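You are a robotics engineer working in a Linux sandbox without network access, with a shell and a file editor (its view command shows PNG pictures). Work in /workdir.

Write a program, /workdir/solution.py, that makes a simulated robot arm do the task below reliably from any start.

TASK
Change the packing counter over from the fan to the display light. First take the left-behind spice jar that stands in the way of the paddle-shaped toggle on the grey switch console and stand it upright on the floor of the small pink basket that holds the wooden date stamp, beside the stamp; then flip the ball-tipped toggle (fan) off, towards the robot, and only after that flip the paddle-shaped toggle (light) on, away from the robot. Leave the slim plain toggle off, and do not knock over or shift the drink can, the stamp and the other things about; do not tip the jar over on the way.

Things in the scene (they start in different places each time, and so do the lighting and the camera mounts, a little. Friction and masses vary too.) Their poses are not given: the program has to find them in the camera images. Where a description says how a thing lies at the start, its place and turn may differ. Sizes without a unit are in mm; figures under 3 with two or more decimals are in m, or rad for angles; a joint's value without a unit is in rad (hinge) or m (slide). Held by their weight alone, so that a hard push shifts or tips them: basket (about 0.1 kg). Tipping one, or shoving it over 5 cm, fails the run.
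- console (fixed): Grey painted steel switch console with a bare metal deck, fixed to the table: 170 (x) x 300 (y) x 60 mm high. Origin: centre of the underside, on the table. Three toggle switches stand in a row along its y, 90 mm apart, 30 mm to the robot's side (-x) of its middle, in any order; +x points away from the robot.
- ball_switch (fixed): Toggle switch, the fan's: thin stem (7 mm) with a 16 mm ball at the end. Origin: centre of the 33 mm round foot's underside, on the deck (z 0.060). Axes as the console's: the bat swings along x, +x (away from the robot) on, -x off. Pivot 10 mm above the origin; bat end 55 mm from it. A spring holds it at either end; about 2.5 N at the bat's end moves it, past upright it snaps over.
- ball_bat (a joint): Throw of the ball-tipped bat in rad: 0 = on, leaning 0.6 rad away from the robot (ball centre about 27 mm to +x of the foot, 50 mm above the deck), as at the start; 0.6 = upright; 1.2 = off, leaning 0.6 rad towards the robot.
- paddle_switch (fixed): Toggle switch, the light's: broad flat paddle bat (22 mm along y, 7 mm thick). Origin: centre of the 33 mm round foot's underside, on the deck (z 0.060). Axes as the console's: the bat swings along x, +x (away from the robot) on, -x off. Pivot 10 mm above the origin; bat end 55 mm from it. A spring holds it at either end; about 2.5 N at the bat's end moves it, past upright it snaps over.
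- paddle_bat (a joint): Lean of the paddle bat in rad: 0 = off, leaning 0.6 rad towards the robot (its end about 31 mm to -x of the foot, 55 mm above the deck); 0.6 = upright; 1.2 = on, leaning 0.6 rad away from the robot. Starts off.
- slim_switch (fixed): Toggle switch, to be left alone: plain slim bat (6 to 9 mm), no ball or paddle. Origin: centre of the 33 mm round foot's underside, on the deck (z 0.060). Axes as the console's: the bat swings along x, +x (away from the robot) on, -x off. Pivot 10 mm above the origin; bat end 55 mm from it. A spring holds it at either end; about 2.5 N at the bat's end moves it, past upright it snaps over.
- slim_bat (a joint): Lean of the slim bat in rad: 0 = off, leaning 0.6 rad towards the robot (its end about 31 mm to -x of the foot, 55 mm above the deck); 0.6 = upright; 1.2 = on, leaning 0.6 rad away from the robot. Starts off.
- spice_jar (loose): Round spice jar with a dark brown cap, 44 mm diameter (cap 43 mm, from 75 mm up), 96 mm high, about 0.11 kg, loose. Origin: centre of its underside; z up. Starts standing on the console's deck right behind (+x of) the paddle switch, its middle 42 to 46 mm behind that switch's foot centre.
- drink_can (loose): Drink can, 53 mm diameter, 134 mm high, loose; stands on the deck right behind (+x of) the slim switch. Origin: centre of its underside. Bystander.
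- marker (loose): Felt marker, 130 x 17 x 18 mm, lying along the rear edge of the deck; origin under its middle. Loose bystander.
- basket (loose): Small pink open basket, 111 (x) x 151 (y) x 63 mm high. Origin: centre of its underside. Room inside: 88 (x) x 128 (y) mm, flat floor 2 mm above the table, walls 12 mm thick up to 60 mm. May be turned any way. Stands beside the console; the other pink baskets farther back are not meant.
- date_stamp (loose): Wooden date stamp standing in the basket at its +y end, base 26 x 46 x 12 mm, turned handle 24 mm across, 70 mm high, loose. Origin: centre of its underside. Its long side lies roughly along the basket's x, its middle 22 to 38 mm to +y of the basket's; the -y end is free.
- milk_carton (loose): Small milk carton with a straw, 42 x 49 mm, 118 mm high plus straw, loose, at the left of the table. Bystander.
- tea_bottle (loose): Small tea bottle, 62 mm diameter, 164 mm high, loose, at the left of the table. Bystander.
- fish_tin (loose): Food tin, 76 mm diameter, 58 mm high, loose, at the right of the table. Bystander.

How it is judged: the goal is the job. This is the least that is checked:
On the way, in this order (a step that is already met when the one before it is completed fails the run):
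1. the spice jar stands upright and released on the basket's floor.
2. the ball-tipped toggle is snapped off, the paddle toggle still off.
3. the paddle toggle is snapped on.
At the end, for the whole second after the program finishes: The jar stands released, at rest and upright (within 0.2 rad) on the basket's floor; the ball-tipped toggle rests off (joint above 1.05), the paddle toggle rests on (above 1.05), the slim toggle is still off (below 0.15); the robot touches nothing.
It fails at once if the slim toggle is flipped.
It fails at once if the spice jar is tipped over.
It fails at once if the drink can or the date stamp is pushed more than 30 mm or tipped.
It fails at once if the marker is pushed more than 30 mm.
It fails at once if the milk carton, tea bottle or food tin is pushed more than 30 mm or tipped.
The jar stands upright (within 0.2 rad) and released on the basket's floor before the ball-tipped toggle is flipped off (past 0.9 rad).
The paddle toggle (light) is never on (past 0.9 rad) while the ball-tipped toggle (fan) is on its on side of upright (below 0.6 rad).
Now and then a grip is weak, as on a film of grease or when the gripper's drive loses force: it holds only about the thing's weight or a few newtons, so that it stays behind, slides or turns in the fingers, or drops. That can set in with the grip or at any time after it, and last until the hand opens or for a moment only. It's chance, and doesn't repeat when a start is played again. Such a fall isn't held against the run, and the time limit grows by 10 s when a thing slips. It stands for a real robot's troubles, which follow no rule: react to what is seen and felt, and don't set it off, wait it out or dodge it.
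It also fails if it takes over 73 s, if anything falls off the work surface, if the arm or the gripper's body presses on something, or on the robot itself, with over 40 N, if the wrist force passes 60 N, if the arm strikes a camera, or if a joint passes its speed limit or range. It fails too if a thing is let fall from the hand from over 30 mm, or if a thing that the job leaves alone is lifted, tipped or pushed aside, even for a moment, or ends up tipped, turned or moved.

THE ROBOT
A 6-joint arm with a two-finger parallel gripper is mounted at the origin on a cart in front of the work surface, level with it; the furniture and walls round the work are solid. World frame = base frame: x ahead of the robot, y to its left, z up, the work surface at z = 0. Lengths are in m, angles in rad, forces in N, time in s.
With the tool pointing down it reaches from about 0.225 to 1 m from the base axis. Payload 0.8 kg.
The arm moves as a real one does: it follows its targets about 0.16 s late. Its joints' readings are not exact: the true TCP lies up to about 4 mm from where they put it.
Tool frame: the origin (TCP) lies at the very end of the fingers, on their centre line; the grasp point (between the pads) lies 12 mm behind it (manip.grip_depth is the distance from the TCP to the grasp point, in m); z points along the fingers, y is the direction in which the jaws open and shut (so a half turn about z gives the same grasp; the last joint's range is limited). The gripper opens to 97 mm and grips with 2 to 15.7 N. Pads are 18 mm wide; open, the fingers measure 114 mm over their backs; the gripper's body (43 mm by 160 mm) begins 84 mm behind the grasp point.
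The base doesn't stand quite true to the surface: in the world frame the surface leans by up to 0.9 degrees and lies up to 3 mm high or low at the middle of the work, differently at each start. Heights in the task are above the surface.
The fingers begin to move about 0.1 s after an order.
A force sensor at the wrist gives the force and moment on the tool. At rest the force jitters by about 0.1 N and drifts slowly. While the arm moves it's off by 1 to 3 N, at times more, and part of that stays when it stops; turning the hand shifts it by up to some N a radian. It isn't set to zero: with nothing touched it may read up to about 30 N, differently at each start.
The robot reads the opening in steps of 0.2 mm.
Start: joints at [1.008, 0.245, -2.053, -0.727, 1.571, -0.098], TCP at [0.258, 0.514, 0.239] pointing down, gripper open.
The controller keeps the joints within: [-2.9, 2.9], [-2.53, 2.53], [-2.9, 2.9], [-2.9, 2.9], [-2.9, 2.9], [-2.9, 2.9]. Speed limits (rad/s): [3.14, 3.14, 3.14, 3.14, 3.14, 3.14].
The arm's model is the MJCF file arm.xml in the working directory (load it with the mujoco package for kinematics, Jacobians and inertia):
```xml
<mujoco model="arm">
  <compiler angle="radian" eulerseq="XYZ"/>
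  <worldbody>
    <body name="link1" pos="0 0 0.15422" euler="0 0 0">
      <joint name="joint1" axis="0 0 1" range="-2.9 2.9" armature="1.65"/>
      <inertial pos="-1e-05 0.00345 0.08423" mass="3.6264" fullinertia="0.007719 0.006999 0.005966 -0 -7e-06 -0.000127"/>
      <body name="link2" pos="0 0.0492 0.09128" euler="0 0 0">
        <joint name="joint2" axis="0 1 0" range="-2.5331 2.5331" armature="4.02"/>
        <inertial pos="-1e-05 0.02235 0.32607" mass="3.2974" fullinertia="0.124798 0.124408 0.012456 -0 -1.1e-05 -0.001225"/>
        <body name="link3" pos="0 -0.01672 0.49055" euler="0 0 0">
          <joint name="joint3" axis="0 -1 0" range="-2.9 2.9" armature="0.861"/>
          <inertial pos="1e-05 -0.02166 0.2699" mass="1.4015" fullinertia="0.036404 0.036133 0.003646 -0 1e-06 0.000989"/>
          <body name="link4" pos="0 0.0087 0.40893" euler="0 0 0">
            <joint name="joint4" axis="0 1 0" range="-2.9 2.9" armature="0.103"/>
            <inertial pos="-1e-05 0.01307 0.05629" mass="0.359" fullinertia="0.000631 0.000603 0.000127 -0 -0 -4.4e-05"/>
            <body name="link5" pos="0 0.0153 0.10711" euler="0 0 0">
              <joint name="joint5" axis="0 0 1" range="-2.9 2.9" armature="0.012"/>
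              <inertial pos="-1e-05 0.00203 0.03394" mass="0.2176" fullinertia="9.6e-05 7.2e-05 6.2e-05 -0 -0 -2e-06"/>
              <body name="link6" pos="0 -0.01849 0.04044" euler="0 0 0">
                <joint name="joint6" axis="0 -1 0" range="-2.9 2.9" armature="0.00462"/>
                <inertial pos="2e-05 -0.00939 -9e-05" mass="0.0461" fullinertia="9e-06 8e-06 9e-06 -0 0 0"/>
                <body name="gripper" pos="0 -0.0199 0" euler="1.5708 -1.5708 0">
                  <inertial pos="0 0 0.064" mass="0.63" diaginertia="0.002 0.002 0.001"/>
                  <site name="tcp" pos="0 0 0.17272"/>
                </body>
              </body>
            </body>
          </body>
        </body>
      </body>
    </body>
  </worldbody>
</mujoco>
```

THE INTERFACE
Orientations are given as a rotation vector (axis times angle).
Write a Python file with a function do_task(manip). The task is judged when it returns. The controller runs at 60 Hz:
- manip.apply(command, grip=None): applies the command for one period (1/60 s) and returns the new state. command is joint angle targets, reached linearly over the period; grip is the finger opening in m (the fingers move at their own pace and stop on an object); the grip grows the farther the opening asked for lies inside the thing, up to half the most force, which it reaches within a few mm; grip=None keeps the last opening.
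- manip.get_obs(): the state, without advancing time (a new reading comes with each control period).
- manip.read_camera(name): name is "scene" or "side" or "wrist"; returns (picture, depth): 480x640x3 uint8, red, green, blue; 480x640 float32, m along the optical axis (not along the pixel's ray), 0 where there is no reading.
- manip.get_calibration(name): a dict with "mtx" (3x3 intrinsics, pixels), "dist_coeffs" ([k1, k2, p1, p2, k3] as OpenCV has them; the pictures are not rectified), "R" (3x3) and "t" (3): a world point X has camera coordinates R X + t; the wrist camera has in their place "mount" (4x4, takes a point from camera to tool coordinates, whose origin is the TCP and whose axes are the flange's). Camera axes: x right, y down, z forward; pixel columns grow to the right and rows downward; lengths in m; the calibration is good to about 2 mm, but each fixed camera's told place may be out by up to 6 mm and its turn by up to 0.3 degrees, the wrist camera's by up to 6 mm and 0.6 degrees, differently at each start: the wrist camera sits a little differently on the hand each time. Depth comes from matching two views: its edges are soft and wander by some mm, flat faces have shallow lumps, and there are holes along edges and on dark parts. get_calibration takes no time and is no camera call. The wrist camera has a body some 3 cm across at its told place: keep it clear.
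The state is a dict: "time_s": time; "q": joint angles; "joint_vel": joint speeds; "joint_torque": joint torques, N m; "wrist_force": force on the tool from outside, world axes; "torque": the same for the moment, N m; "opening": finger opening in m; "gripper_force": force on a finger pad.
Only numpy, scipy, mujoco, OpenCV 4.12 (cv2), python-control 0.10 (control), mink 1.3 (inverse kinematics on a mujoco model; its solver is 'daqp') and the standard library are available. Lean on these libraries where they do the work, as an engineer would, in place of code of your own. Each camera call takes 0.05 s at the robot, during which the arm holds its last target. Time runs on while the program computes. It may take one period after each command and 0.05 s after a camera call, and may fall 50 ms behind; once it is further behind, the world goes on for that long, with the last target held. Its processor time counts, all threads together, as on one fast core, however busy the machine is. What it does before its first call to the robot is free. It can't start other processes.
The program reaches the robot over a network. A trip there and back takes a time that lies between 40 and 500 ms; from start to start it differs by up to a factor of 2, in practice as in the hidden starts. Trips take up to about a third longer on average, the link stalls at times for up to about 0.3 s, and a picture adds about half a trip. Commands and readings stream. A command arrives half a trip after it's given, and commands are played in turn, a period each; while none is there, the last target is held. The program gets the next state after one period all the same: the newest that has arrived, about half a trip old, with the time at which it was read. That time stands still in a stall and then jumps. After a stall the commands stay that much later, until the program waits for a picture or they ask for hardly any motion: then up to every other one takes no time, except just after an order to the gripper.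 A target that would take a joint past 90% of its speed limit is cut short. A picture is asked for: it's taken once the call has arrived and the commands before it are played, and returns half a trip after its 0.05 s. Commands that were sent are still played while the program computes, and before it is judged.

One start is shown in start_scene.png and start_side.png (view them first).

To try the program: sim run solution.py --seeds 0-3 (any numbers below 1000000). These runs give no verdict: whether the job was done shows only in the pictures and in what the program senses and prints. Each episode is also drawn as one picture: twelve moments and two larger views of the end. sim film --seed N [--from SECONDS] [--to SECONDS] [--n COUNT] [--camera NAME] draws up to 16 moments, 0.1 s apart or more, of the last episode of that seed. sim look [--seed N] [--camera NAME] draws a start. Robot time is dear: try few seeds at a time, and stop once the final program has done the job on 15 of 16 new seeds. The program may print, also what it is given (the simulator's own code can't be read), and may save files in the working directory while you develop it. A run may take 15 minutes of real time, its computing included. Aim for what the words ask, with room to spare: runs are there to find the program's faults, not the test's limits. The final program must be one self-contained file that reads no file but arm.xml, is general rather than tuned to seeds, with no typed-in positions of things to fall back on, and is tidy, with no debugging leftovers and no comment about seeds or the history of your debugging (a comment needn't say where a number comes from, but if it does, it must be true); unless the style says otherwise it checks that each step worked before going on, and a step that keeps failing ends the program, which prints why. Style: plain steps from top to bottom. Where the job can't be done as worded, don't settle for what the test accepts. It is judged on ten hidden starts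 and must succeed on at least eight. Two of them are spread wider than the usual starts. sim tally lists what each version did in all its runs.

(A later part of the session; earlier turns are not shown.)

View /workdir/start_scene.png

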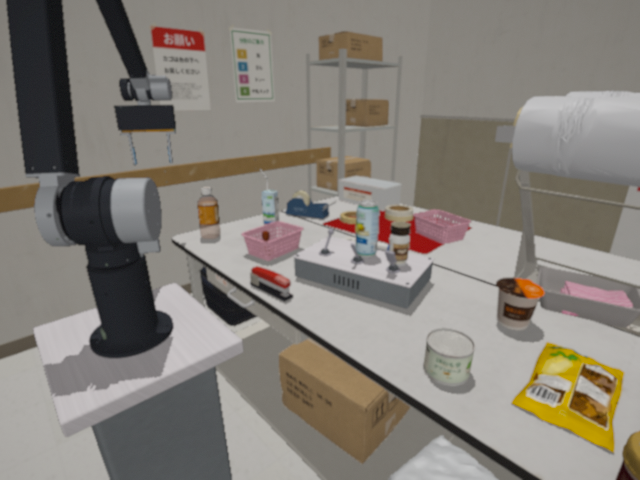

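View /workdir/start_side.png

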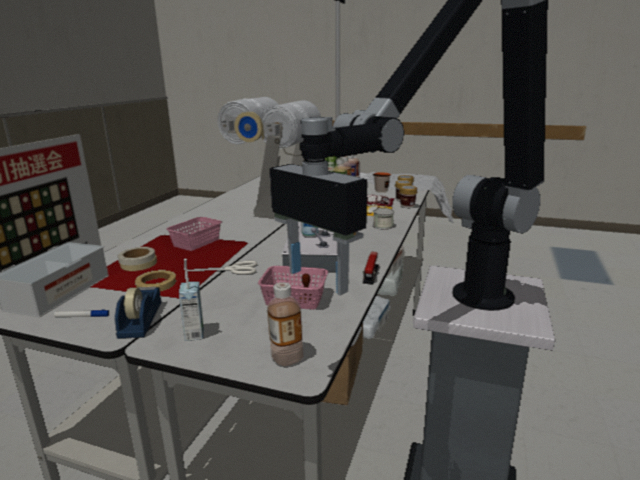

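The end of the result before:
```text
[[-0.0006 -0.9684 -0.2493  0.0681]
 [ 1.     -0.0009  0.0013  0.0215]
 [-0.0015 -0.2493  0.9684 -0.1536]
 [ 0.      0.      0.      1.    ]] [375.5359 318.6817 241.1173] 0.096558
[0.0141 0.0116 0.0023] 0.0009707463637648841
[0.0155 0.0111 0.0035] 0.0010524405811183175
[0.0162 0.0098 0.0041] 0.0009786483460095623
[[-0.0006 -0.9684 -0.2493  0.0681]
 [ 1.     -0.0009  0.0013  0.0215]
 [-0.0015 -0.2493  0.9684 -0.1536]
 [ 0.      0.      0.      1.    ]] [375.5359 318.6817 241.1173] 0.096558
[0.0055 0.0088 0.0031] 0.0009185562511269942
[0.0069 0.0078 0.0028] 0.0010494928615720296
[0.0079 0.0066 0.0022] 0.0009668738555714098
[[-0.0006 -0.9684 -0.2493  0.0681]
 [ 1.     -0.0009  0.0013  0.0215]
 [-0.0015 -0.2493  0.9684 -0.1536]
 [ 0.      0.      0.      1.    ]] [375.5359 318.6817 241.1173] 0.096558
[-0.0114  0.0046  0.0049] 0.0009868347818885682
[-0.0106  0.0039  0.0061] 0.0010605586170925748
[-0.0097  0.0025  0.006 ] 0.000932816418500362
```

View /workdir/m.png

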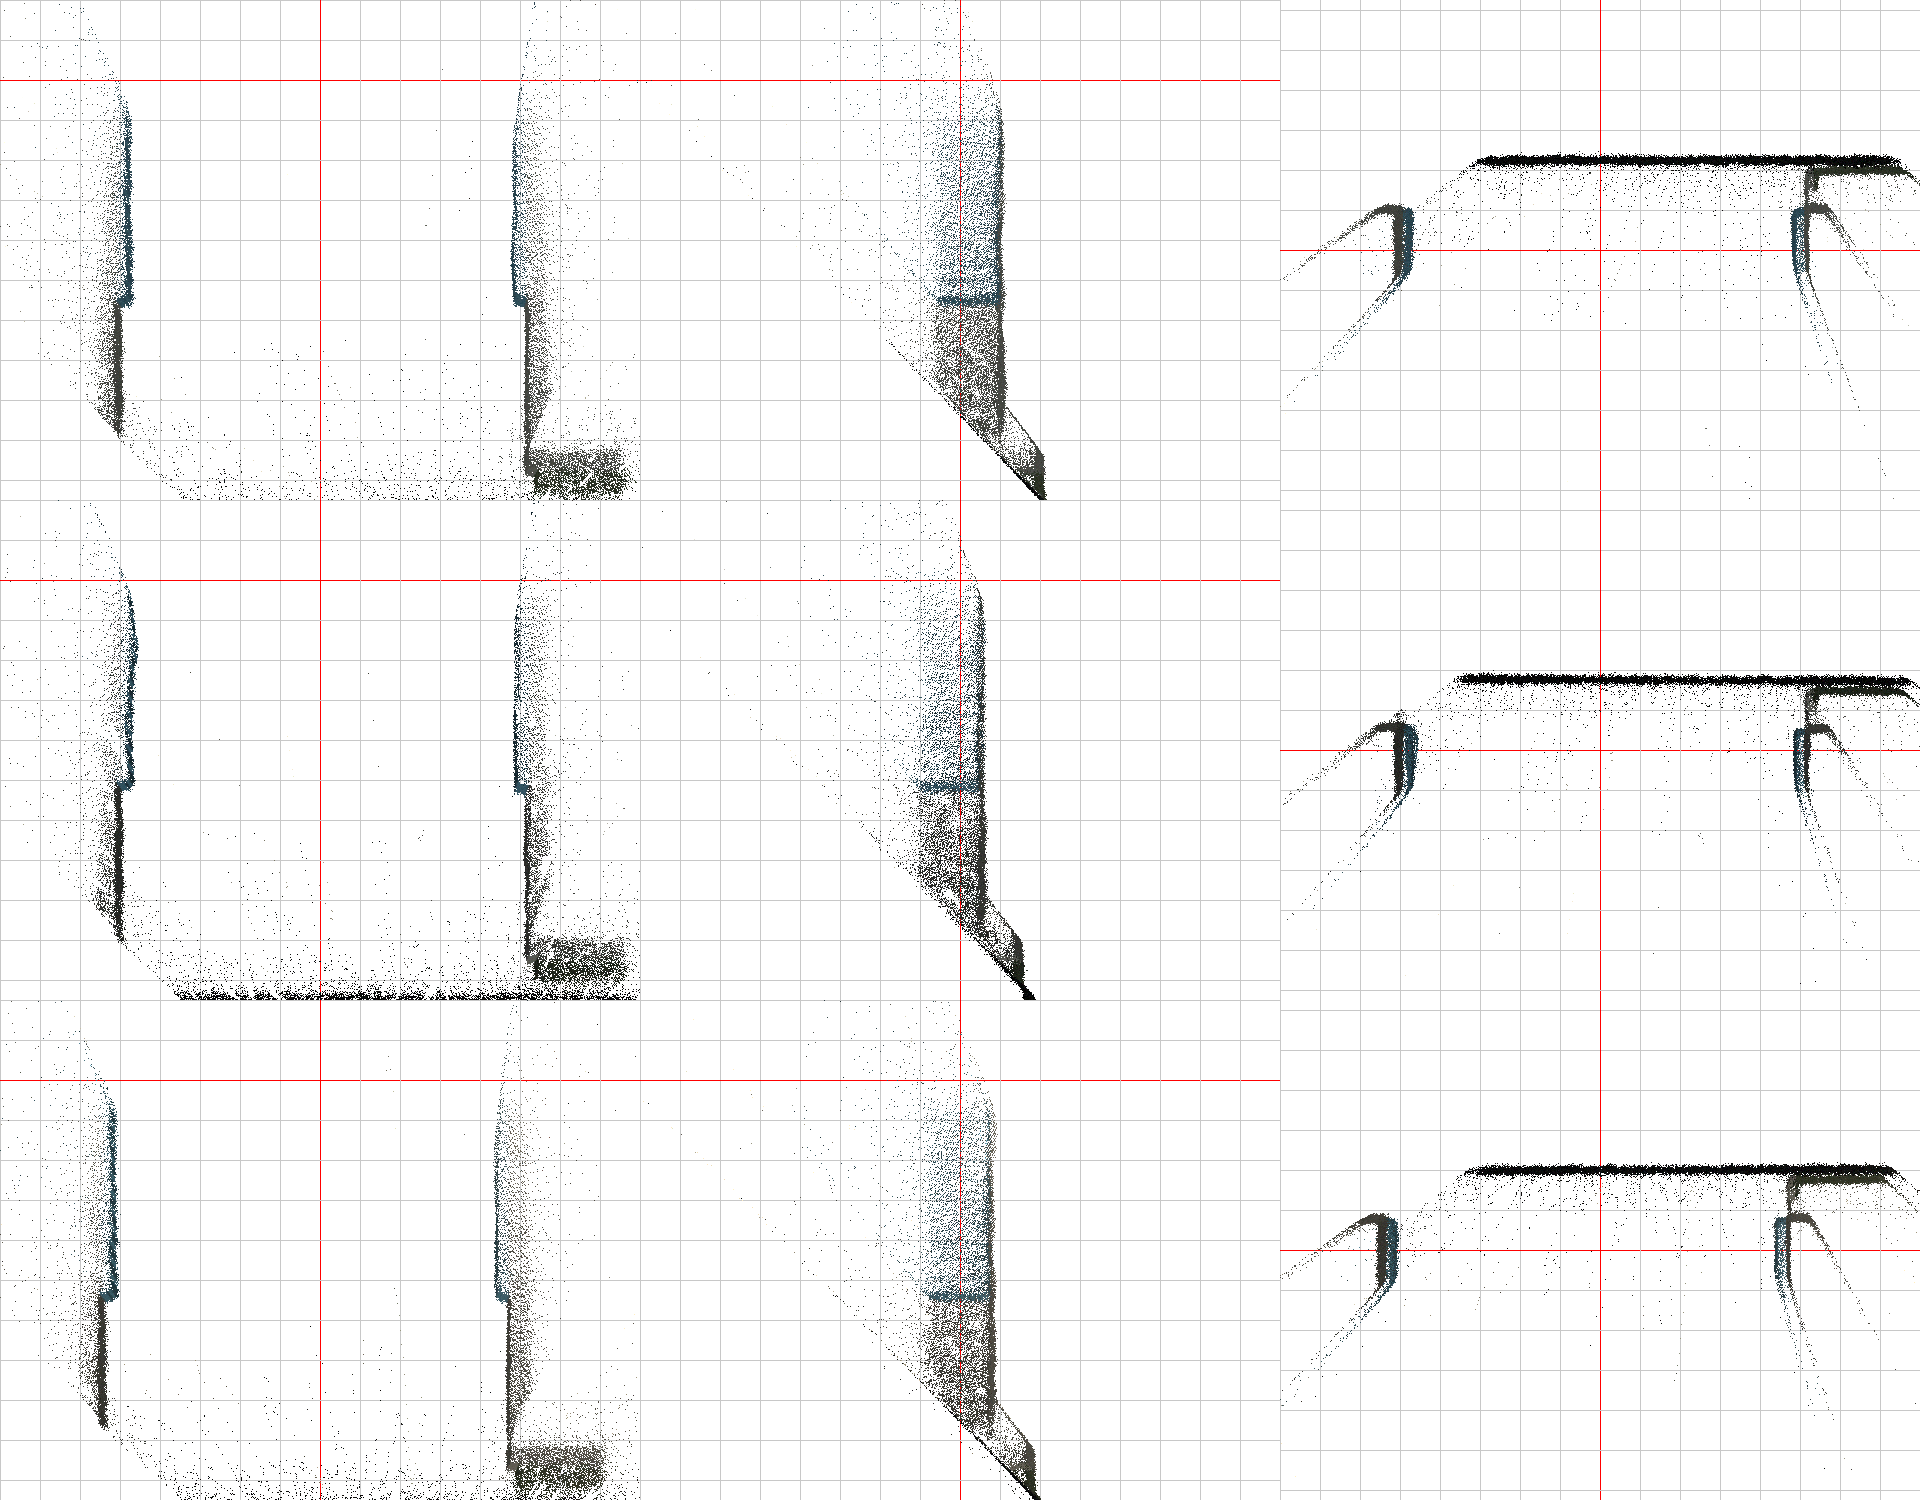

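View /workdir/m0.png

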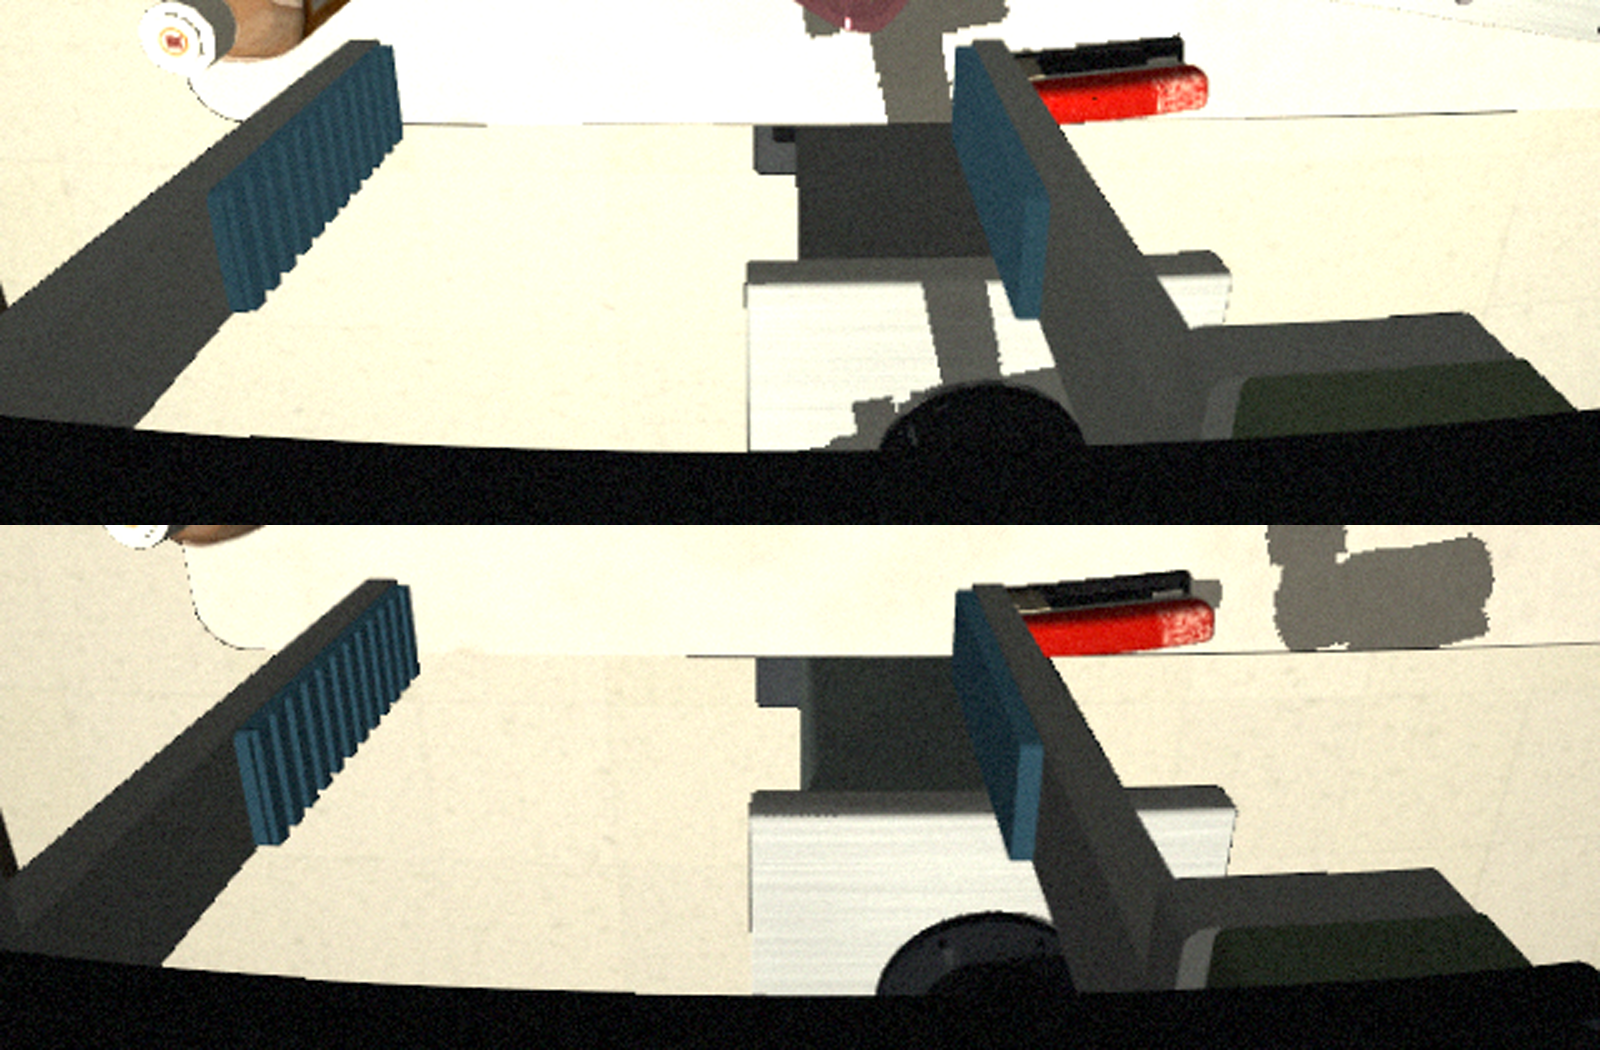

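```bash
cd /workdir; cat > solution.py <<'E'
"""Put the spice jar in the basket, then switch the fan off and the light on.

Everything is measured with the wrist camera and expressed in the table frame:
the world frame, tilted and shifted so that the table top is z = 0. Units: m, rad, N, s.
"""
from collections import namedtuple

import cv2
import mink
import mujoco
import numpy as np
from scipy.spatial.transform import Rotation

RATE = 60
TRIES = 4

# The things.
DECK_SIZE, DECK_HEIGHT = (0.170, 0.300), 0.060
SWITCH_X, SWITCH_PITCH = -0.030, 0.090
JAR_RADIUS, JAR_HEIGHT = 0.022, 0.096
CAN_RADIUS, CAN_HEIGHT = 0.0265, 0.134
BASKET_SIZE, BASKET_ROOM, BASKET_FLOOR = (0.111, 0.151), (0.088, 0.128), 0.002
STAMP_HALF_WIDTH = 0.015
ON, OFF = 1, -1  # the way a bat leans along the console's x

# The hand.
FINGER_THICKNESS, FINGER_HALF_WIDTH = 0.0085, 0.009
OPEN, RELEASE, SQUEEZE, SHUT = 0.072, 0.056, 0.030, 0.0
GRASP_DEPTH = 0.045  # fingertips below the top of the jar
PUSH_HEIGHT = 0.041  # fingertips above the deck while pushing a bat
TRAVEL_HEIGHT = 0.235  # fingertips above the tallest thing, the can on the deck
SURVEY_POSE = (0.49, 0.12, 0.50)  # the camera takes in the whole counter from here

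View = namedtuple("View", "points colours in_tool")


class StepFailed(Exception):
    """A step could not be done; the text says why."""


def turn(yaw):
    return np.array([[np.cos(yaw), -np.sin(yaw)], [np.sin(yaw), np.cos(yaw)]])


def transform(matrix, points):
    return points @ matrix[:3, :3].T + matrix[:3, 3]


class Frame(namedtuple("Frame", "origin yaw")):
    """A level frame on the table."""

    def local(self, points):
        return np.concatenate([(points[..., :2] - self.origin[:2]) @ turn(self.yaw),
                               points[..., 2:] - self.origin[2]], axis=-1)

    def point(self, x, y, z):
        return self.origin + np.r_[turn(self.yaw) @ [x, y], z]


# ---------------------------------------------------------------- the robot

class Robot:
    """Straight-line moves with the hand pointing down, and wrist camera views."""

    def __init__(self, manip):
        model = mujoco.MjModel.from_xml_path("arm.xml")
        self.planned = mink.Configuration(model)
        self.measured = mink.Configuration(model)
        self.task = mink.FrameTask("tcp", "site", position_cost=1.0, orientation_cost=0.5)
        self.limits = [mink.ConfigurationLimit(model)]

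        self.manip = manip
        calibration = manip.get_calibration("wrist")
        self.mount = np.array(calibration["mount"])
        pixels = np.dstack(np.meshgrid(np.arange(640.0), np.arange(480.0))).reshape(-1, 1, 2)
        rays = cv2.undistortPoints(pixels, calibration["mtx"], calibration["dist_coeffs"])
        self.rays = np.dstack([rays.reshape(480, 640, 2), np.ones((480, 640))])

        self.table = np.eye(4)  # table frame to world frame
        self.state = manip.get_obs()
        self.planned.update(self.state["q"])
        pose = self.tool_pose()
        self.position, self.yaw = pose[:3, 3], np.arctan2(pose[1, 0], pose[0, 0])

    def tool_pose(self):
        """The tool's pose in the table frame, from the newest joint readings."""
        self.measured.update(self.state["q"])
        pose = self.measured.get_transform_frame_to_world("tcp", "site").as_matrix()
        return np.linalg.inv(self.table) @ pose

    def set_table(self, table):
        self.table = table
        self.position = transform(np.linalg.inv(table), self.position)

    def hold(self, seconds, grip=None):
        for _ in range(max(1, round(seconds * RATE))):
            self.state = self.manip.apply(self.planned.q, grip)

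    def settle(self):
        """Wait until the readings show the arm at rest on its target."""
        for _ in range(2 * RATE):
            self.hold(0)
            if (np.abs(self.state["q"] - self.planned.q).max() < 0.003
                    and np.abs(self.state["joint_vel"]).max() < 0.01):
                return

    def set_fingers(self, opening):
        """Order an opening and wait until the fingers reach it or stand still on something."""
        self.hold(0, opening)
        history = []
        for _ in range(3 * RATE):
            self.hold(0)
            now, gap = self.state["time_s"], self.state["opening"]
            history.append((now, gap))
            earlier = [g for t, g in history if t < now - 0.15]
            gripping = (opening < gap and self.state["gripper_force"] > 0.3
                        and earlier and abs(earlier[-1] - gap) < 0.0003)
            if abs(gap - opening) < 0.0015 or gripping:
                return

    def move(self, position, yaw=None, speed=0.45, stop=None):
        """Go straight to a pose. Returns False if stop() cut the move short."""
        start = np.r_[self.position, self.yaw]
        change = np.r_[position, self.yaw if yaw is None else yaw] - start
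        length = np.linalg.norm(change[:3])
        seconds = max(1.875 * length / speed, 1.875 * abs(change[3]) / 1.9, 2.2 * np.sqrt(length), 0.15)
        for s in np.linspace(0, 1, int(seconds * RATE) + 1)[1:]:
            pose = start + change * (10 * s**3 - 15 * s**4 + 6 * s**5)
            self._command(pose[:3], pose[3])
            if stop is not None and stop():
                return False
        return True

    def _command(self, position, yaw):
        self.position, self.yaw = position, yaw
        pose = np.eye(4)
        pose[:3, :3] = Rotation.from_euler("xz", [np.pi, yaw]).as_matrix()
        pose[:3, 3] = position
        self.task.set_target(mink.SE3.from_matrix(self.table @ pose))
        for _ in range(2):
            velocity = mink.solve_ik(self.planned, [self.task], 1.0, "daqp", 1e-6, limits=self.limits)
            self.planned.integrate_inplace(velocity, 1.0)
        self.hold(0)

    def move_to_height(self, z, **options):
        return self.move(np.r_[self.position[:2], z], **options)

    def travel(self, position, yaw):
        """Go to a pose at or above travel height with an empty hand."""
        if self.position[2] < TRAVEL_HEIGHT - 0.001:
            self.move_to_height(TRAVEL_HEIGHT)
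        self.move(position, yaw)

    def force_guard(self, limit):
        """A stop() that fires once the wrist force has changed by limit from what it is now."""
        rest = self.state["wrist_force"].copy()
        return lambda: np.linalg.norm(self.state["wrist_force"] - rest) > limit

    def usable_yaws(self, position, yaws):
        """The given jaw directions and their half turns within the last joint's range, nearest first."""
        bearing = np.arctan2(position[1], position[0])
        options = [yaw + k * np.pi for yaw in yaws for k in range(-2, 3)]
        return sorted((yaw for yaw in options if abs(yaw - bearing) < 2.5), key=lambda yaw: abs(yaw - self.yaw))

    def look(self):
        """A wrist camera view taken at rest, without the points smeared along depth edges."""
        self.settle()
        picture, depth = self.manip.read_camera("wrist")
        self.state = self.manip.get_obs()
        patch = np.ones((3, 3), np.uint8)
        spread = cv2.dilate(depth, patch) - cv2.erode(np.where(depth > 0, depth, np.inf), patch)
        good = (depth > 0) & (spread < 0.004 + 0.025 * depth)
        in_tool = transform(self.mount, self.rays[good] * depth[good][:, None])
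        return View(transform(self.tool_pose(), in_tool), picture[good].astype(float), in_tool)

    def look_down_on(self, target, height, yaw):
        """A view with the camera straight above the target and the fingertips at the given height."""
        camera = turn(yaw) @ (self.mount[:2, 3] * [1, -1])
        self.travel(np.r_[target[:2] - camera, height], yaw)
        return self.look()


# ---------------------------------------------------------------- seeing

def camera_offset(view, opening):
    """How far the open fingers appear from where they are in the tool frame: the mount's error."""
    x, y, z = view.in_tool.T
    fingers = (z > -0.045) & (z < -0.020) & (np.abs(x) < 0.02) & (np.abs(np.abs(y) - opening / 2) < 0.015)
    sides = [fingers & (y < 0), fingers & (y > 0)]
    if min(side.sum() for side in sides) < 100:
        raise StepFailed("the wrist camera does not show both fingers")
    dx = np.mean([np.percentile(x[side], 85) for side in sides]) - FINGER_HALF_WIDTH
    dy = np.mean([np.median(y[side & (np.abs(x - dx) < 0.005)]) for side in sides])
    return np.array([dx, dy, 0.0])


def fit_plane(points, tolerances):
    """Centre and upward normal of the plane through most of the points."""
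    inliers = points
    for tolerance in tolerances:
        centre = inliers.mean(axis=0)
        normal = np.linalg.eigh(np.cov(inliers.T))[1][:, 0]
        inliers = points[np.abs((points - centre) @ normal) < tolerance]
    return centre, normal * np.sign(normal[2])


def find_table(view):
    """The table frame's pose in the frame of the view."""
    points = view.points[np.abs(view.points[:, 2]) < 0.02][::10]
    if len(points) < 1000:
        raise StepFailed("the table is not in view")
    centre, normal = fit_plane(points, (0.008, 0.004, 0.003, 0.003))
    table = np.eye(4)
    table[:3, :3] = Rotation.align_vectors([normal], [[0, 0, 1]])[0].as_matrix()
    table[:3, 3] = normal * (centre @ normal)
    return table


def surroundings(view):
    """The view's points without the hand and the floor."""
    return view.points[(view.in_tool[:, 2] > 0.02) & (view.points[:, 2] > -0.02)]


def patches(points, min_width, cell=0.002):
    """Split points into the patches they form seen from above; parts under min_width across are dropped."""
    if len(points) == 0:
        return []
    cells = ((points[:, :2] - points[:, :2].min(axis=0)) / cell).astype(int) + 5
    index = tuple(cells.T)
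    grid = np.zeros(cells.max(axis=0) + 6, np.uint8)
    grid[index] = 1
    grid = cv2.morphologyEx(grid, cv2.MORPH_CLOSE, np.ones((3, 3), np.uint8))
    size = int(min_width / cell) | 1
    grid = cv2.morphologyEx(grid, cv2.MORPH_OPEN, cv2.getStructuringElement(cv2.MORPH_ELLIPSE, (size, size)))
    count, labels = cv2.connectedComponents(grid)
    labels = labels[index]
    return [points[labels == k] for k in range(1, count) if (labels == k).sum() > 30]


def find_rectangle(points, min_width, size, name):
    """The frame of the patch whose outline best matches size, with x along its short side."""
    found = []
    for patch in patches(points, min_width):
        centre, sides, degrees = cv2.minAreaRect(patch[:, :2].astype(np.float32))
        yaw = np.radians(degrees) + (np.pi / 2 if sides[0] > sides[1] else 0)
        frame = Frame(np.r_[centre, np.median(patch[:, 2])], (yaw + np.pi / 2) % np.pi - np.pi / 2)
        found.append((np.abs(np.sort(sides) - size).max(), frame))
    mismatch, frame = min(found, key=lambda item: item[0], default=(np.inf, None))
    if mismatch > 0.025:
        raise StepFailed(f"cannot find the {name}")
    return frame


def find_console(view):
    """The console's frame, with its origin in the middle of the deck."""
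    points = surroundings(view)
    rough = find_rectangle(points[np.abs(points[:, 2] - DECK_HEIGHT) < 0.010], 0.014, DECK_SIZE, "console")
    return find_rectangle(points[np.abs(points[:, 2] - rough.origin[2]) < 0.005], 0.014, DECK_SIZE, "console")


def find_basket(view):
    """The basket's frame on the table, from its pink rim."""
    height = view.points[:, 2]
    white = np.median(view.colours[np.abs(height) < 0.008][::20], axis=0)
    rim = (height > 0.048) & (height < 0.075)
    red, green, blue = (view.colours[rim] / white).T
    pink = (red > 1.25 * green) & (red < 3.2 * green) & (blue > 1.03 * green)
    frame = find_rectangle(view.points[rim][pink], 0.005, BASKET_SIZE, "basket")
    around = view.points[(np.abs(height) < 0.008)
                         & (np.linalg.norm(view.points[:, :2] - frame.origin[:2], axis=1) < 0.15)]
    return Frame(np.r_[frame.origin[:2], np.median(around[:, 2])], frame.yaw)


def free_spot(view, basket):
    """The point on the basket's floor midway between the stamp and the free end."""
    x, y, z = basket.local(surroundings(view)).T
    handle = (np.abs(x) < 0.028) & (np.abs(y) < 0.050) & (z > 0.045) & (z < 0.080)
    if handle.sum() < 20:
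        raise StepFailed("cannot find the stamp in the basket")
    stamp = np.median(y[handle])
    spot = np.sign(stamp) * (abs(stamp) - STAMP_HALF_WIDTH - BASKET_ROOM[1] / 2) / 2
    return basket.point(0, spot, BASKET_FLOOR)


def outline_centre(points):
    moments = cv2.moments(cv2.convexHull((points[:, :2] * 1000).astype(np.float32)))
    return np.array([moments["m10"], moments["m01"]]) / moments["m00"] / 1000


def find_lids(view, height, radius):
    """The centres of the level round tops of this radius at about this height."""
    points = surroundings(view)
    lids = []
    for patch in patches(points[np.abs(points[:, 2] - height) < 0.009], 1.2 * radius):
        z = np.median(patch[:, 2])
        top = patch[np.abs(patch[:, 2] - z) < 0.004]
        if len(top) < 0.6 * len(patch):
            continue
        if abs(cv2.minEnclosingCircle(top[:, :2].astype(np.float32))[1] - radius) < 0.006:
            lids.append(np.r_[outline_centre(top), z])
    return lids


def find_standing_jar(view, near):
    """The centre of the top of the jar where it stands upright on the deck, table or basket, or None."""
    lids = [lid for floor in (DECK_HEIGHT, 0.0) for lid in find_lids(view, floor + JAR_HEIGHT, JAR_RADIUS)]
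    return min(lids, key=lambda lid: np.linalg.norm(lid[:2] - near[:2]), default=None)


def find_held_jar(view):
    """Centre of the jar's top and its upward axis while it is between the fingers, or None."""
    x, y, z = view.in_tool.T
    between = (np.abs(y) < 0.016) & (z > -GRASP_DEPTH - 0.025) & (z < 0.010)
    middle = between & (np.abs(x) < 0.012)
    if middle.sum() < 300:
        return None
    centre, axis = fit_plane(view.points[middle], (0.004, 0.002, 0.002))
    nearby = view.points[between & (np.abs(x) < 0.045)]
    top = nearby[np.abs((nearby - centre) @ axis) < 0.002]
    return np.r_[outline_centre(top), centre[2]], axis


def find_bat(view, console, row):
    """The way the bat of the switch at console y = row leans, and the y of its end."""
    x, y, z = (console.local(surroundings(view)) - [SWITCH_X, row, 0]).T
    end = (np.abs(y) < 0.018) & (np.abs(x) < 0.040) & (z > 0.042) & (z < 0.070)
    if end.sum() < 15 or abs(np.median(x[end])) < 0.015:
        raise StepFailed("cannot see which way a toggle leans")
    return (ON if np.median(x[end]) > 0 else OFF), row + np.mean(np.percentile(y[end], [5, 95]))


def find_switch_rows(view, console):
    """Console y of the ball and paddle switches: the jar is behind the paddle, the can behind the slim one."""
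    rows = []
    for name, height, radius in (("jar", JAR_HEIGHT, JAR_RADIUS), ("can", CAN_HEIGHT, CAN_RADIUS)):
        lids = [console.local(lid) for lid in find_lids(view, console.origin[2] + height, radius)]
        lids = [lid for lid in lids if (np.abs(lid[:2]) < np.array(DECK_SIZE) / 2).all()]
        if len(lids) != 1:
            raise StepFailed(f"cannot find the {name} on the console")
        rows.append(round(lids[0][1] / SWITCH_PITCH))
    paddle, slim = rows
    ball = -paddle - slim
    if sorted((ball, paddle, slim)) != [-1, 0, 1] or find_bat(view, console, ball * SWITCH_PITCH)[0] != ON:
        raise StepFailed("cannot tell the three switches apart")
    return ball * SWITCH_PITCH, paddle * SWITCH_PITCH


# ---------------------------------------------------------------- planning

def obstacles(views, without=None):
    """Thinned points of all that stands on the table, leaving out the jar whose top is given."""
    points = np.vstack([surroundings(view) for view in views])
    points = points[points[:, 2] > 0.010]
    if without is not None:
        points = points[np.linalg.norm(points[:, :2] - without[:2], axis=1) > JAR_RADIUS + 0.010]
    cells = np.floor(points / 0.004).astype(np.int64) @ [1 << 40, 1 << 20, 1]
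    _, first, counts = np.unique(cells, return_index=True, return_counts=True)
    return points[first[counts >= 3]]


def clearest_yaw(robot, points, position, opening, jaws_along):
    """The yaw at which the hand comes down to position with most room, preferring the given jaw direction."""
    parts = [  # centre (x, y), half size (x, y), height above the fingertips, room that is plenty
        ((0, side * (opening + FINGER_THICKNESS) / 2), (FINGER_HALF_WIDTH, FINGER_THICKNESS / 2), 0, 0.008)
        for side in (-1, 1)
    ] + [((0, 0), (0.022, opening / 2 + 0.030), 0.082, 0.020),
         ((0, 0), (0.022, 0.080), 0.096, 0.020),
         (robot.mount[:2, 3] * [1, -1], (0.020, 0.020), -robot.mount[2, 3] - 0.020, 0.020)]
    points = points[np.linalg.norm(points[:, :2] - position[:2], axis=1) < 0.15]
    preferred = jaws_along + np.pi / 2

    def cost(yaw):
        local = Frame(position, yaw).local(points)
        crowding = 0.0
        for centre, half, bottom, plenty in parts:
            gap = np.c_[np.abs(local[:, :2] - centre) - half, bottom - local[:, 2]]
            crowding += 1 - np.linalg.norm(gap.clip(0), axis=1).min(initial=plenty) / plenty
        return crowding + 0.5 * abs(np.sin(yaw - preferred)) + 0.02 * abs(yaw - robot.yaw)

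    return min(robot.usable_yaws(position, preferred + np.radians(np.arange(-75, 91, 15))), key=cost)


def plan_carry(points, start, goal):
    """A corner point and a height for the jar's underside that take it round tall things, not over them."""
    cell, reach = 0.005, 0.4
    corner = (start[:2] + goal[:2]) / 2 - reach
    size = round(2 * reach / cell)
    cells = ((points[:, :2] - corner) / cell).astype(int)
    inside = ((cells >= 0) & (cells < size)).all(axis=1)
    heights = np.zeros((size, size), np.float32)
    np.maximum.at(heights, tuple(cells[inside].T), points[inside, 2])
    width = 2 * round((JAR_RADIUS + 0.023) / cell) + 1
    heights = cv2.dilate(heights, cv2.getStructuringElement(cv2.MORPH_ELLIPSE, (width, width)))

    offsets = np.arange(-0.24, 0.241, 0.015)
    vias = corner + reach + np.dstack(np.meshgrid(offsets, offsets)).reshape(-1, 2)
    shares = np.linspace(0, 1, 60)[:, None, None]
    paths = np.concatenate([vias + shares * (end[:2] - vias) for end in (start, goal)])
    cells = ((paths - corner) / cell).astype(int).clip(0, size - 1)
    highest = heights[cells[..., 0], cells[..., 1]].max(axis=0)
    length = sum(np.linalg.norm(vias - end[:2], axis=1) for end in (start, goal))
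    best = np.argmin(length + 5 * highest)
    return vias[best], max(highest[best], start[2], goal[2]) + 0.025


# ---------------------------------------------------------------- the steps

def survey(robot):
    """Correct the camera mount, level the frame and find the console and the basket roughly."""
    robot.move(np.array(SURVEY_POSE), 0.0)
    view = robot.look()
    offset = camera_offset(view, robot.state["opening"])
    robot.mount[:3, 3] -= offset
    in_tool = view.in_tool - offset
    robot.set_table(find_table(View(transform(robot.tool_pose(), in_tool), view.colours, in_tool)))
    view = View(transform(robot.tool_pose(), in_tool), view.colours, in_tool)
    print(f"camera mount corrected by {np.round(-offset[:2] * 1000, 1)} mm")
    return view, find_console(view), find_basket(view)


def jar_lost(robot):
    return robot.state["opening"] < 2 * JAR_RADIUS - 0.005


def pick_up(robot, top, yaw):
    """Grip the standing jar and lift it a little. True if it came along; if not, it is left standing."""
    grasp = top - [0, 0, GRASP_DEPTH]
    robot.move(np.r_[grasp[:2], top[2] + 0.015], yaw)
    robot.settle()
    if not robot.move(grasp, speed=0.12, stop=robot.force_guard(7)):
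        print("the fingers met something on the way down")
        return False
    robot.set_fingers(SQUEEZE)
    if jar_lost(robot):
        print("the fingers shut on nothing")
        return False
    robot.move(grasp + [0, 0, 0.012], speed=0.06)
    held = find_held_jar(robot.look())
    if held is None or abs(held[0][2] - top[2] - 0.012) > 0.004:
        print("the jar did not come up with the fingers")
        robot.move(grasp, speed=0.06)
        return False
    return True


def carry(robot, via, spot, height, yaw):
    """Take the jar to above the spot with its underside at the given height. False if it is lost."""
    z = height + JAR_HEIGHT - GRASP_DEPTH
    legs = [np.linalg.norm(via - end[:2]) for end in (robot.position, spot)]
    yaw_at_via = robot.yaw + (yaw - robot.yaw) * legs[0] / sum(legs)
    for xy, angle in ((robot.position[:2], robot.yaw), (via, yaw_at_via), (spot[:2], yaw)):
        if not robot.move(np.r_[xy, z], angle, speed=0.3, stop=lambda: jar_lost(robot)):
            print("the jar slipped out of the fingers")
            return False
    return True


def set_down(robot, spot):
    """Lower the jar, as it now sits in the fingers, until it is felt to stand on the spot."""
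    held = find_held_jar(robot.look())
    if held is None:
        print("the jar is no longer in the fingers")
        return
    top, axis = held
    goal = robot.position + spot - (top - JAR_HEIGHT * axis)
    print(f"jar in hand: {np.round((top - robot.position) * 1000, 1)} mm, tilt {np.arccos(axis[2]):.3f}")
    robot.move(np.r_[goal[:2], robot.position[2]])
    robot.move(goal + [0, 0, 0.005], speed=0.15, stop=robot.force_guard(7))
    robot.settle()
    if not robot.move(goal - [0, 0, 0.005], speed=0.014, stop=robot.force_guard(3)):
        robot.move_to_height(robot.tool_pose()[2, 3])
        print(f"touched down {1000 * (robot.position[2] - goal[2]):.1f} mm from the expected height")


def stands_in_basket(top, basket):
    x, y, z = basket.local(top)
    return (abs(x) < BASKET_ROOM[0] / 2 and abs(y) < BASKET_ROOM[1] / 2
            and abs(z - BASKET_FLOOR - JAR_HEIGHT) < 0.006)


def move_jar(robot, top, console, basket, spot, views):
    """Stand the jar on the spot in the basket, picking it up again whenever it slips."""
    others = obstacles(views, without=top)
    for _ in range(TRIES):
        yaw = clearest_yaw(robot, others, top - [0, 0, GRASP_DEPTH], OPEN, console.yaw)
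        robot.hold(0, OPEN)
        robot.travel(np.r_[top[:2], TRAVEL_HEIGHT], yaw)
        top = find_standing_jar(robot.look(), top)
        if top is None:
            raise StepFailed("cannot see the jar standing below the hand")
        via, height = plan_carry(others, top - [0, 0, JAR_HEIGHT], spot)
        yaw_there = clearest_yaw(robot, others, spot + [0, 0, JAR_HEIGHT - GRASP_DEPTH], RELEASE, basket.yaw)
        print("carry", top, via, height, spot, yaw, yaw_there)

        if pick_up(robot, top, yaw) and carry(robot, via, spot, height, yaw_there):
            set_down(robot, spot)
        robot.set_fingers(RELEASE)
        robot.move_to_height(TRAVEL_HEIGHT, speed=0.3)

        top = find_standing_jar(robot.look(), robot.position)
        if top is None:
            raise StepFailed("the jar is not standing upright anywhere in view")
        if stands_in_basket(top, basket):
            print(f"the jar stands in the basket, {np.round((top - spot)[:2] * 1000, 1)} mm from the spot")
            return
    raise StepFailed(f"the jar is not in the basket after {TRIES} tries")


def flip(robot, console, row, way, name):
    """Push a bat over with the back of the shut fingers; the hand's narrow side faces the neighbours."""
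    robot.hold(0, SHUT)
    start_x = SWITCH_X - way * 0.054
    above = np.r_[console.point(start_x, row, 0)[:2], TRAVEL_HEIGHT]
    robot.travel(above, robot.usable_yaws(above, [console.yaw + np.pi / 2])[0])
    lean, y = find_bat(robot.look(), console, row)
    for attempt in range(TRIES):
        if lean == way:
            break
        end_x = SWITCH_X + way * (0.005 + 0.002 * attempt - FINGER_THICKNESS)
        robot.move(console.point(start_x, y, PUSH_HEIGHT + 0.030))
        if robot.move(console.point(start_x, y, PUSH_HEIGHT), speed=0.08, stop=robot.force_guard(8)):
            robot.move(console.point(end_x, y, PUSH_HEIGHT), speed=0.07, stop=robot.force_guard(12))
            robot.hold(0.2)
            robot.move(console.point(end_x - way * 0.010, y, PUSH_HEIGHT + 0.005))
        robot.move_to_height(TRAVEL_HEIGHT)
        lean, y = find_bat(robot.look(), console, row)
    if lean != way:
        raise StepFailed(f"the {name} toggle has not gone over after {TRIES} pushes")
    print(f"the {name} toggle is {'on' if way == ON else 'off'}")


def do_task(manip):
    robot = Robot(manip)
    try:
        overview, console, basket = survey(robot)

        basket_view = robot.look_down_on(basket.origin, TRAVEL_HEIGHT, 0.0)
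        basket = find_basket(basket_view)
        spot = free_spot(basket_view, basket)

        console_view = robot.look_down_on(console.origin, 0.30, console.yaw)
        console = find_console(console_view)
        ball_row, paddle_row = find_switch_rows(console_view, console)
        jar = find_standing_jar(console_view, console.point(0, paddle_row, 0))

        move_jar(robot, jar, console, basket, spot, [overview, basket_view, console_view])
        flip(robot, console, ball_row, OFF, "fan")
        flip(robot, console, paddle_row, ON, "light")
        print("done")
    except StepFailed as reason:
        print(f"stopped: {reason}")
E
cat > devtail.py <<'E'

import pickle, time as _t
_task=do_task
class Rec:
    def __init__(s,m): s.m=m; s.log=[]; s.pics=[]; s.g=None
    def apply(s,q,grip=None):
        o=s.m.apply(q,grip)
        if grip is not None: s.g=grip
        s.log.append((np.array(q),s.g,o)); return o
    def get_obs(s): return s.m.get_obs()
    def get_calibration(s,n): return s.m.get_calibration(n)
    def read_camera(s,n):
        r=s.m.read_camera(n); s.pics.append((r[0],r[1],s.m.get_obs(),len(s.log))); return r
def do_task(manip):
    r=Rec(manip)
    try: _task(r)
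    finally:
        f='data/r_%d.pkl'%(_t.time()*1000); print(f,[round(p[2]['time_s'],1) for p in r.pics])
        pickle.dump(dict(log=r.log,pics=r.pics,cal=manip.get_calibration('wrist')),open(f,'wb'))
E
cat > off.py <<'E'
import pickle,glob,time,numpy as np, solution as S
np.set_printoptions(precision=4,suppress=True)
class Fake:
    def __init__(s,D): s.D=D; s.k=2
    def get_calibration(s,n): return s.D[1]['cal']
    def get_obs(s): return s.D[s.k]['o']
    def read_camera(s,n): return s.D[s.k]['im'],s.D[s.k]['de']
for f in sorted(glob.glob('data/s_*')):
    m=Fake(pickle.load(open(f,'rb'))); r=S.Robot(m); r.settle=lambda:0
    v=r.look(); o=S.camera_offset(v,.0965); r.mount[:3,3]-=o; r.set_table(S.find_table(r.look())); print(f,o)
    for m.k in (1,2,3):
        t=time.time(); v=r.look(); print(' view',m.k,time.time()-t)
        try:
            c=S.find_console(v); print(c); print(S.find_switch_rows(v,c)); print([S.find_bat(v,c,y) for y in (-.09,0,.09)], c.local(S.find_standing_jar(v,c.origin)))
        except S.StepFailed as e: print(e)
        try:
            b=S.find_basket(v); print(b, S.free_spot(v,b))
        except S.StepFailed as e: print(e)
        print(time.time()-t)
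E
python off.py
```

```text
data/s_1799215517920.pkl [0.001  0.0002 0.    ]
 view 1 0.029239892959594727
cannot find the console
Frame(origin=array([ 0.4373,  0.0938, -0.0008]), yaw=np.float64(0.9969580159176616)) [0.416  0.1076 0.0012]
0.08493757247924805
 view 2 0.023317813873291016
cannot find the console
Frame(origin=array([0.4367, 0.0961, 0.0003]), yaw=np.float64(1.0118428227242777)) [0.4173 0.1082 0.0023]
0.0704648494720459
 view 3 0.03179669380187988
cannot find the console
Frame(origin=array([0.4372, 0.1001, 0.0009]), yaw=np.float64(1.0060672252682235)) [0.4195 0.1113 0.0029]
0.08235979080200195
data/s_1799215517964.pkl [-0.0036  0.0007  0.    ]
 view 1 0.03637218475341797
cannot find the console
cannot find the basket
0.06677889823913574
 view 2 0.04391765594482422
Frame(origin=array([0.4785, 0.1528, 0.0602]), yaw=np.float64(0.06704598342080192))
(0.0, -0.09)
[(-1, np.float64(-0.0901199854222343)), (1, np.float64(0.00040325222989025656)), (-1, np.float64(0.08933971449735585))] [ 0.0272 -0.1097  0.0956]
cannot find the basket
0.16799354553222656
 view 3 0.029156923294067383
cannot find the console
Frame(origin=array([ 0.4953, -0.221 , -0.0001]), yaw=np.float64(0.324824027102256)) [ 0.4855 -0.1921  0.0019]
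0.09024405479431152
data/s_1799215518004.pkl [-0.0014 -0.0037  0.    ]
 view 1 0.03161811828613281
cannot find the console
cannot find the basket
0.05939483642578125
 view 2 0.03153419494628906
Frame(origin=array([ 0.527 , -0.1378,  0.0597]), yaw=np.float64(0.2659672848393939))
(-0.09, 0.0)
[(1, np.float64(-0.08759465154276257)), (-1, np.float64(-0.0032987820227513226)), (-1, np.float64(0.09608205385194))] [0.0154 0.0051 0.0951]
Frame(origin=array([0.5646, 0.2621, 0.0002]), yaw=np.float64(-0.5720921427294972)) [0.5515 0.2417 0.0022]
0.19376802444458008
 view 3 0.08545303344726562
Frame(origin=array([ 0.5291, -0.1439,  0.0601]), yaw=np.float64(0.2727554494314104))
(-0.09, 0.0)
[(1, np.float64(-0.0852906043540994)), (-1, np.float64(0.0032351934347706374)), (-1, np.float64(0.09160929682690312))] [0.0139 0.0093 0.0949]
cannot find the basket
0.248429536819458
```

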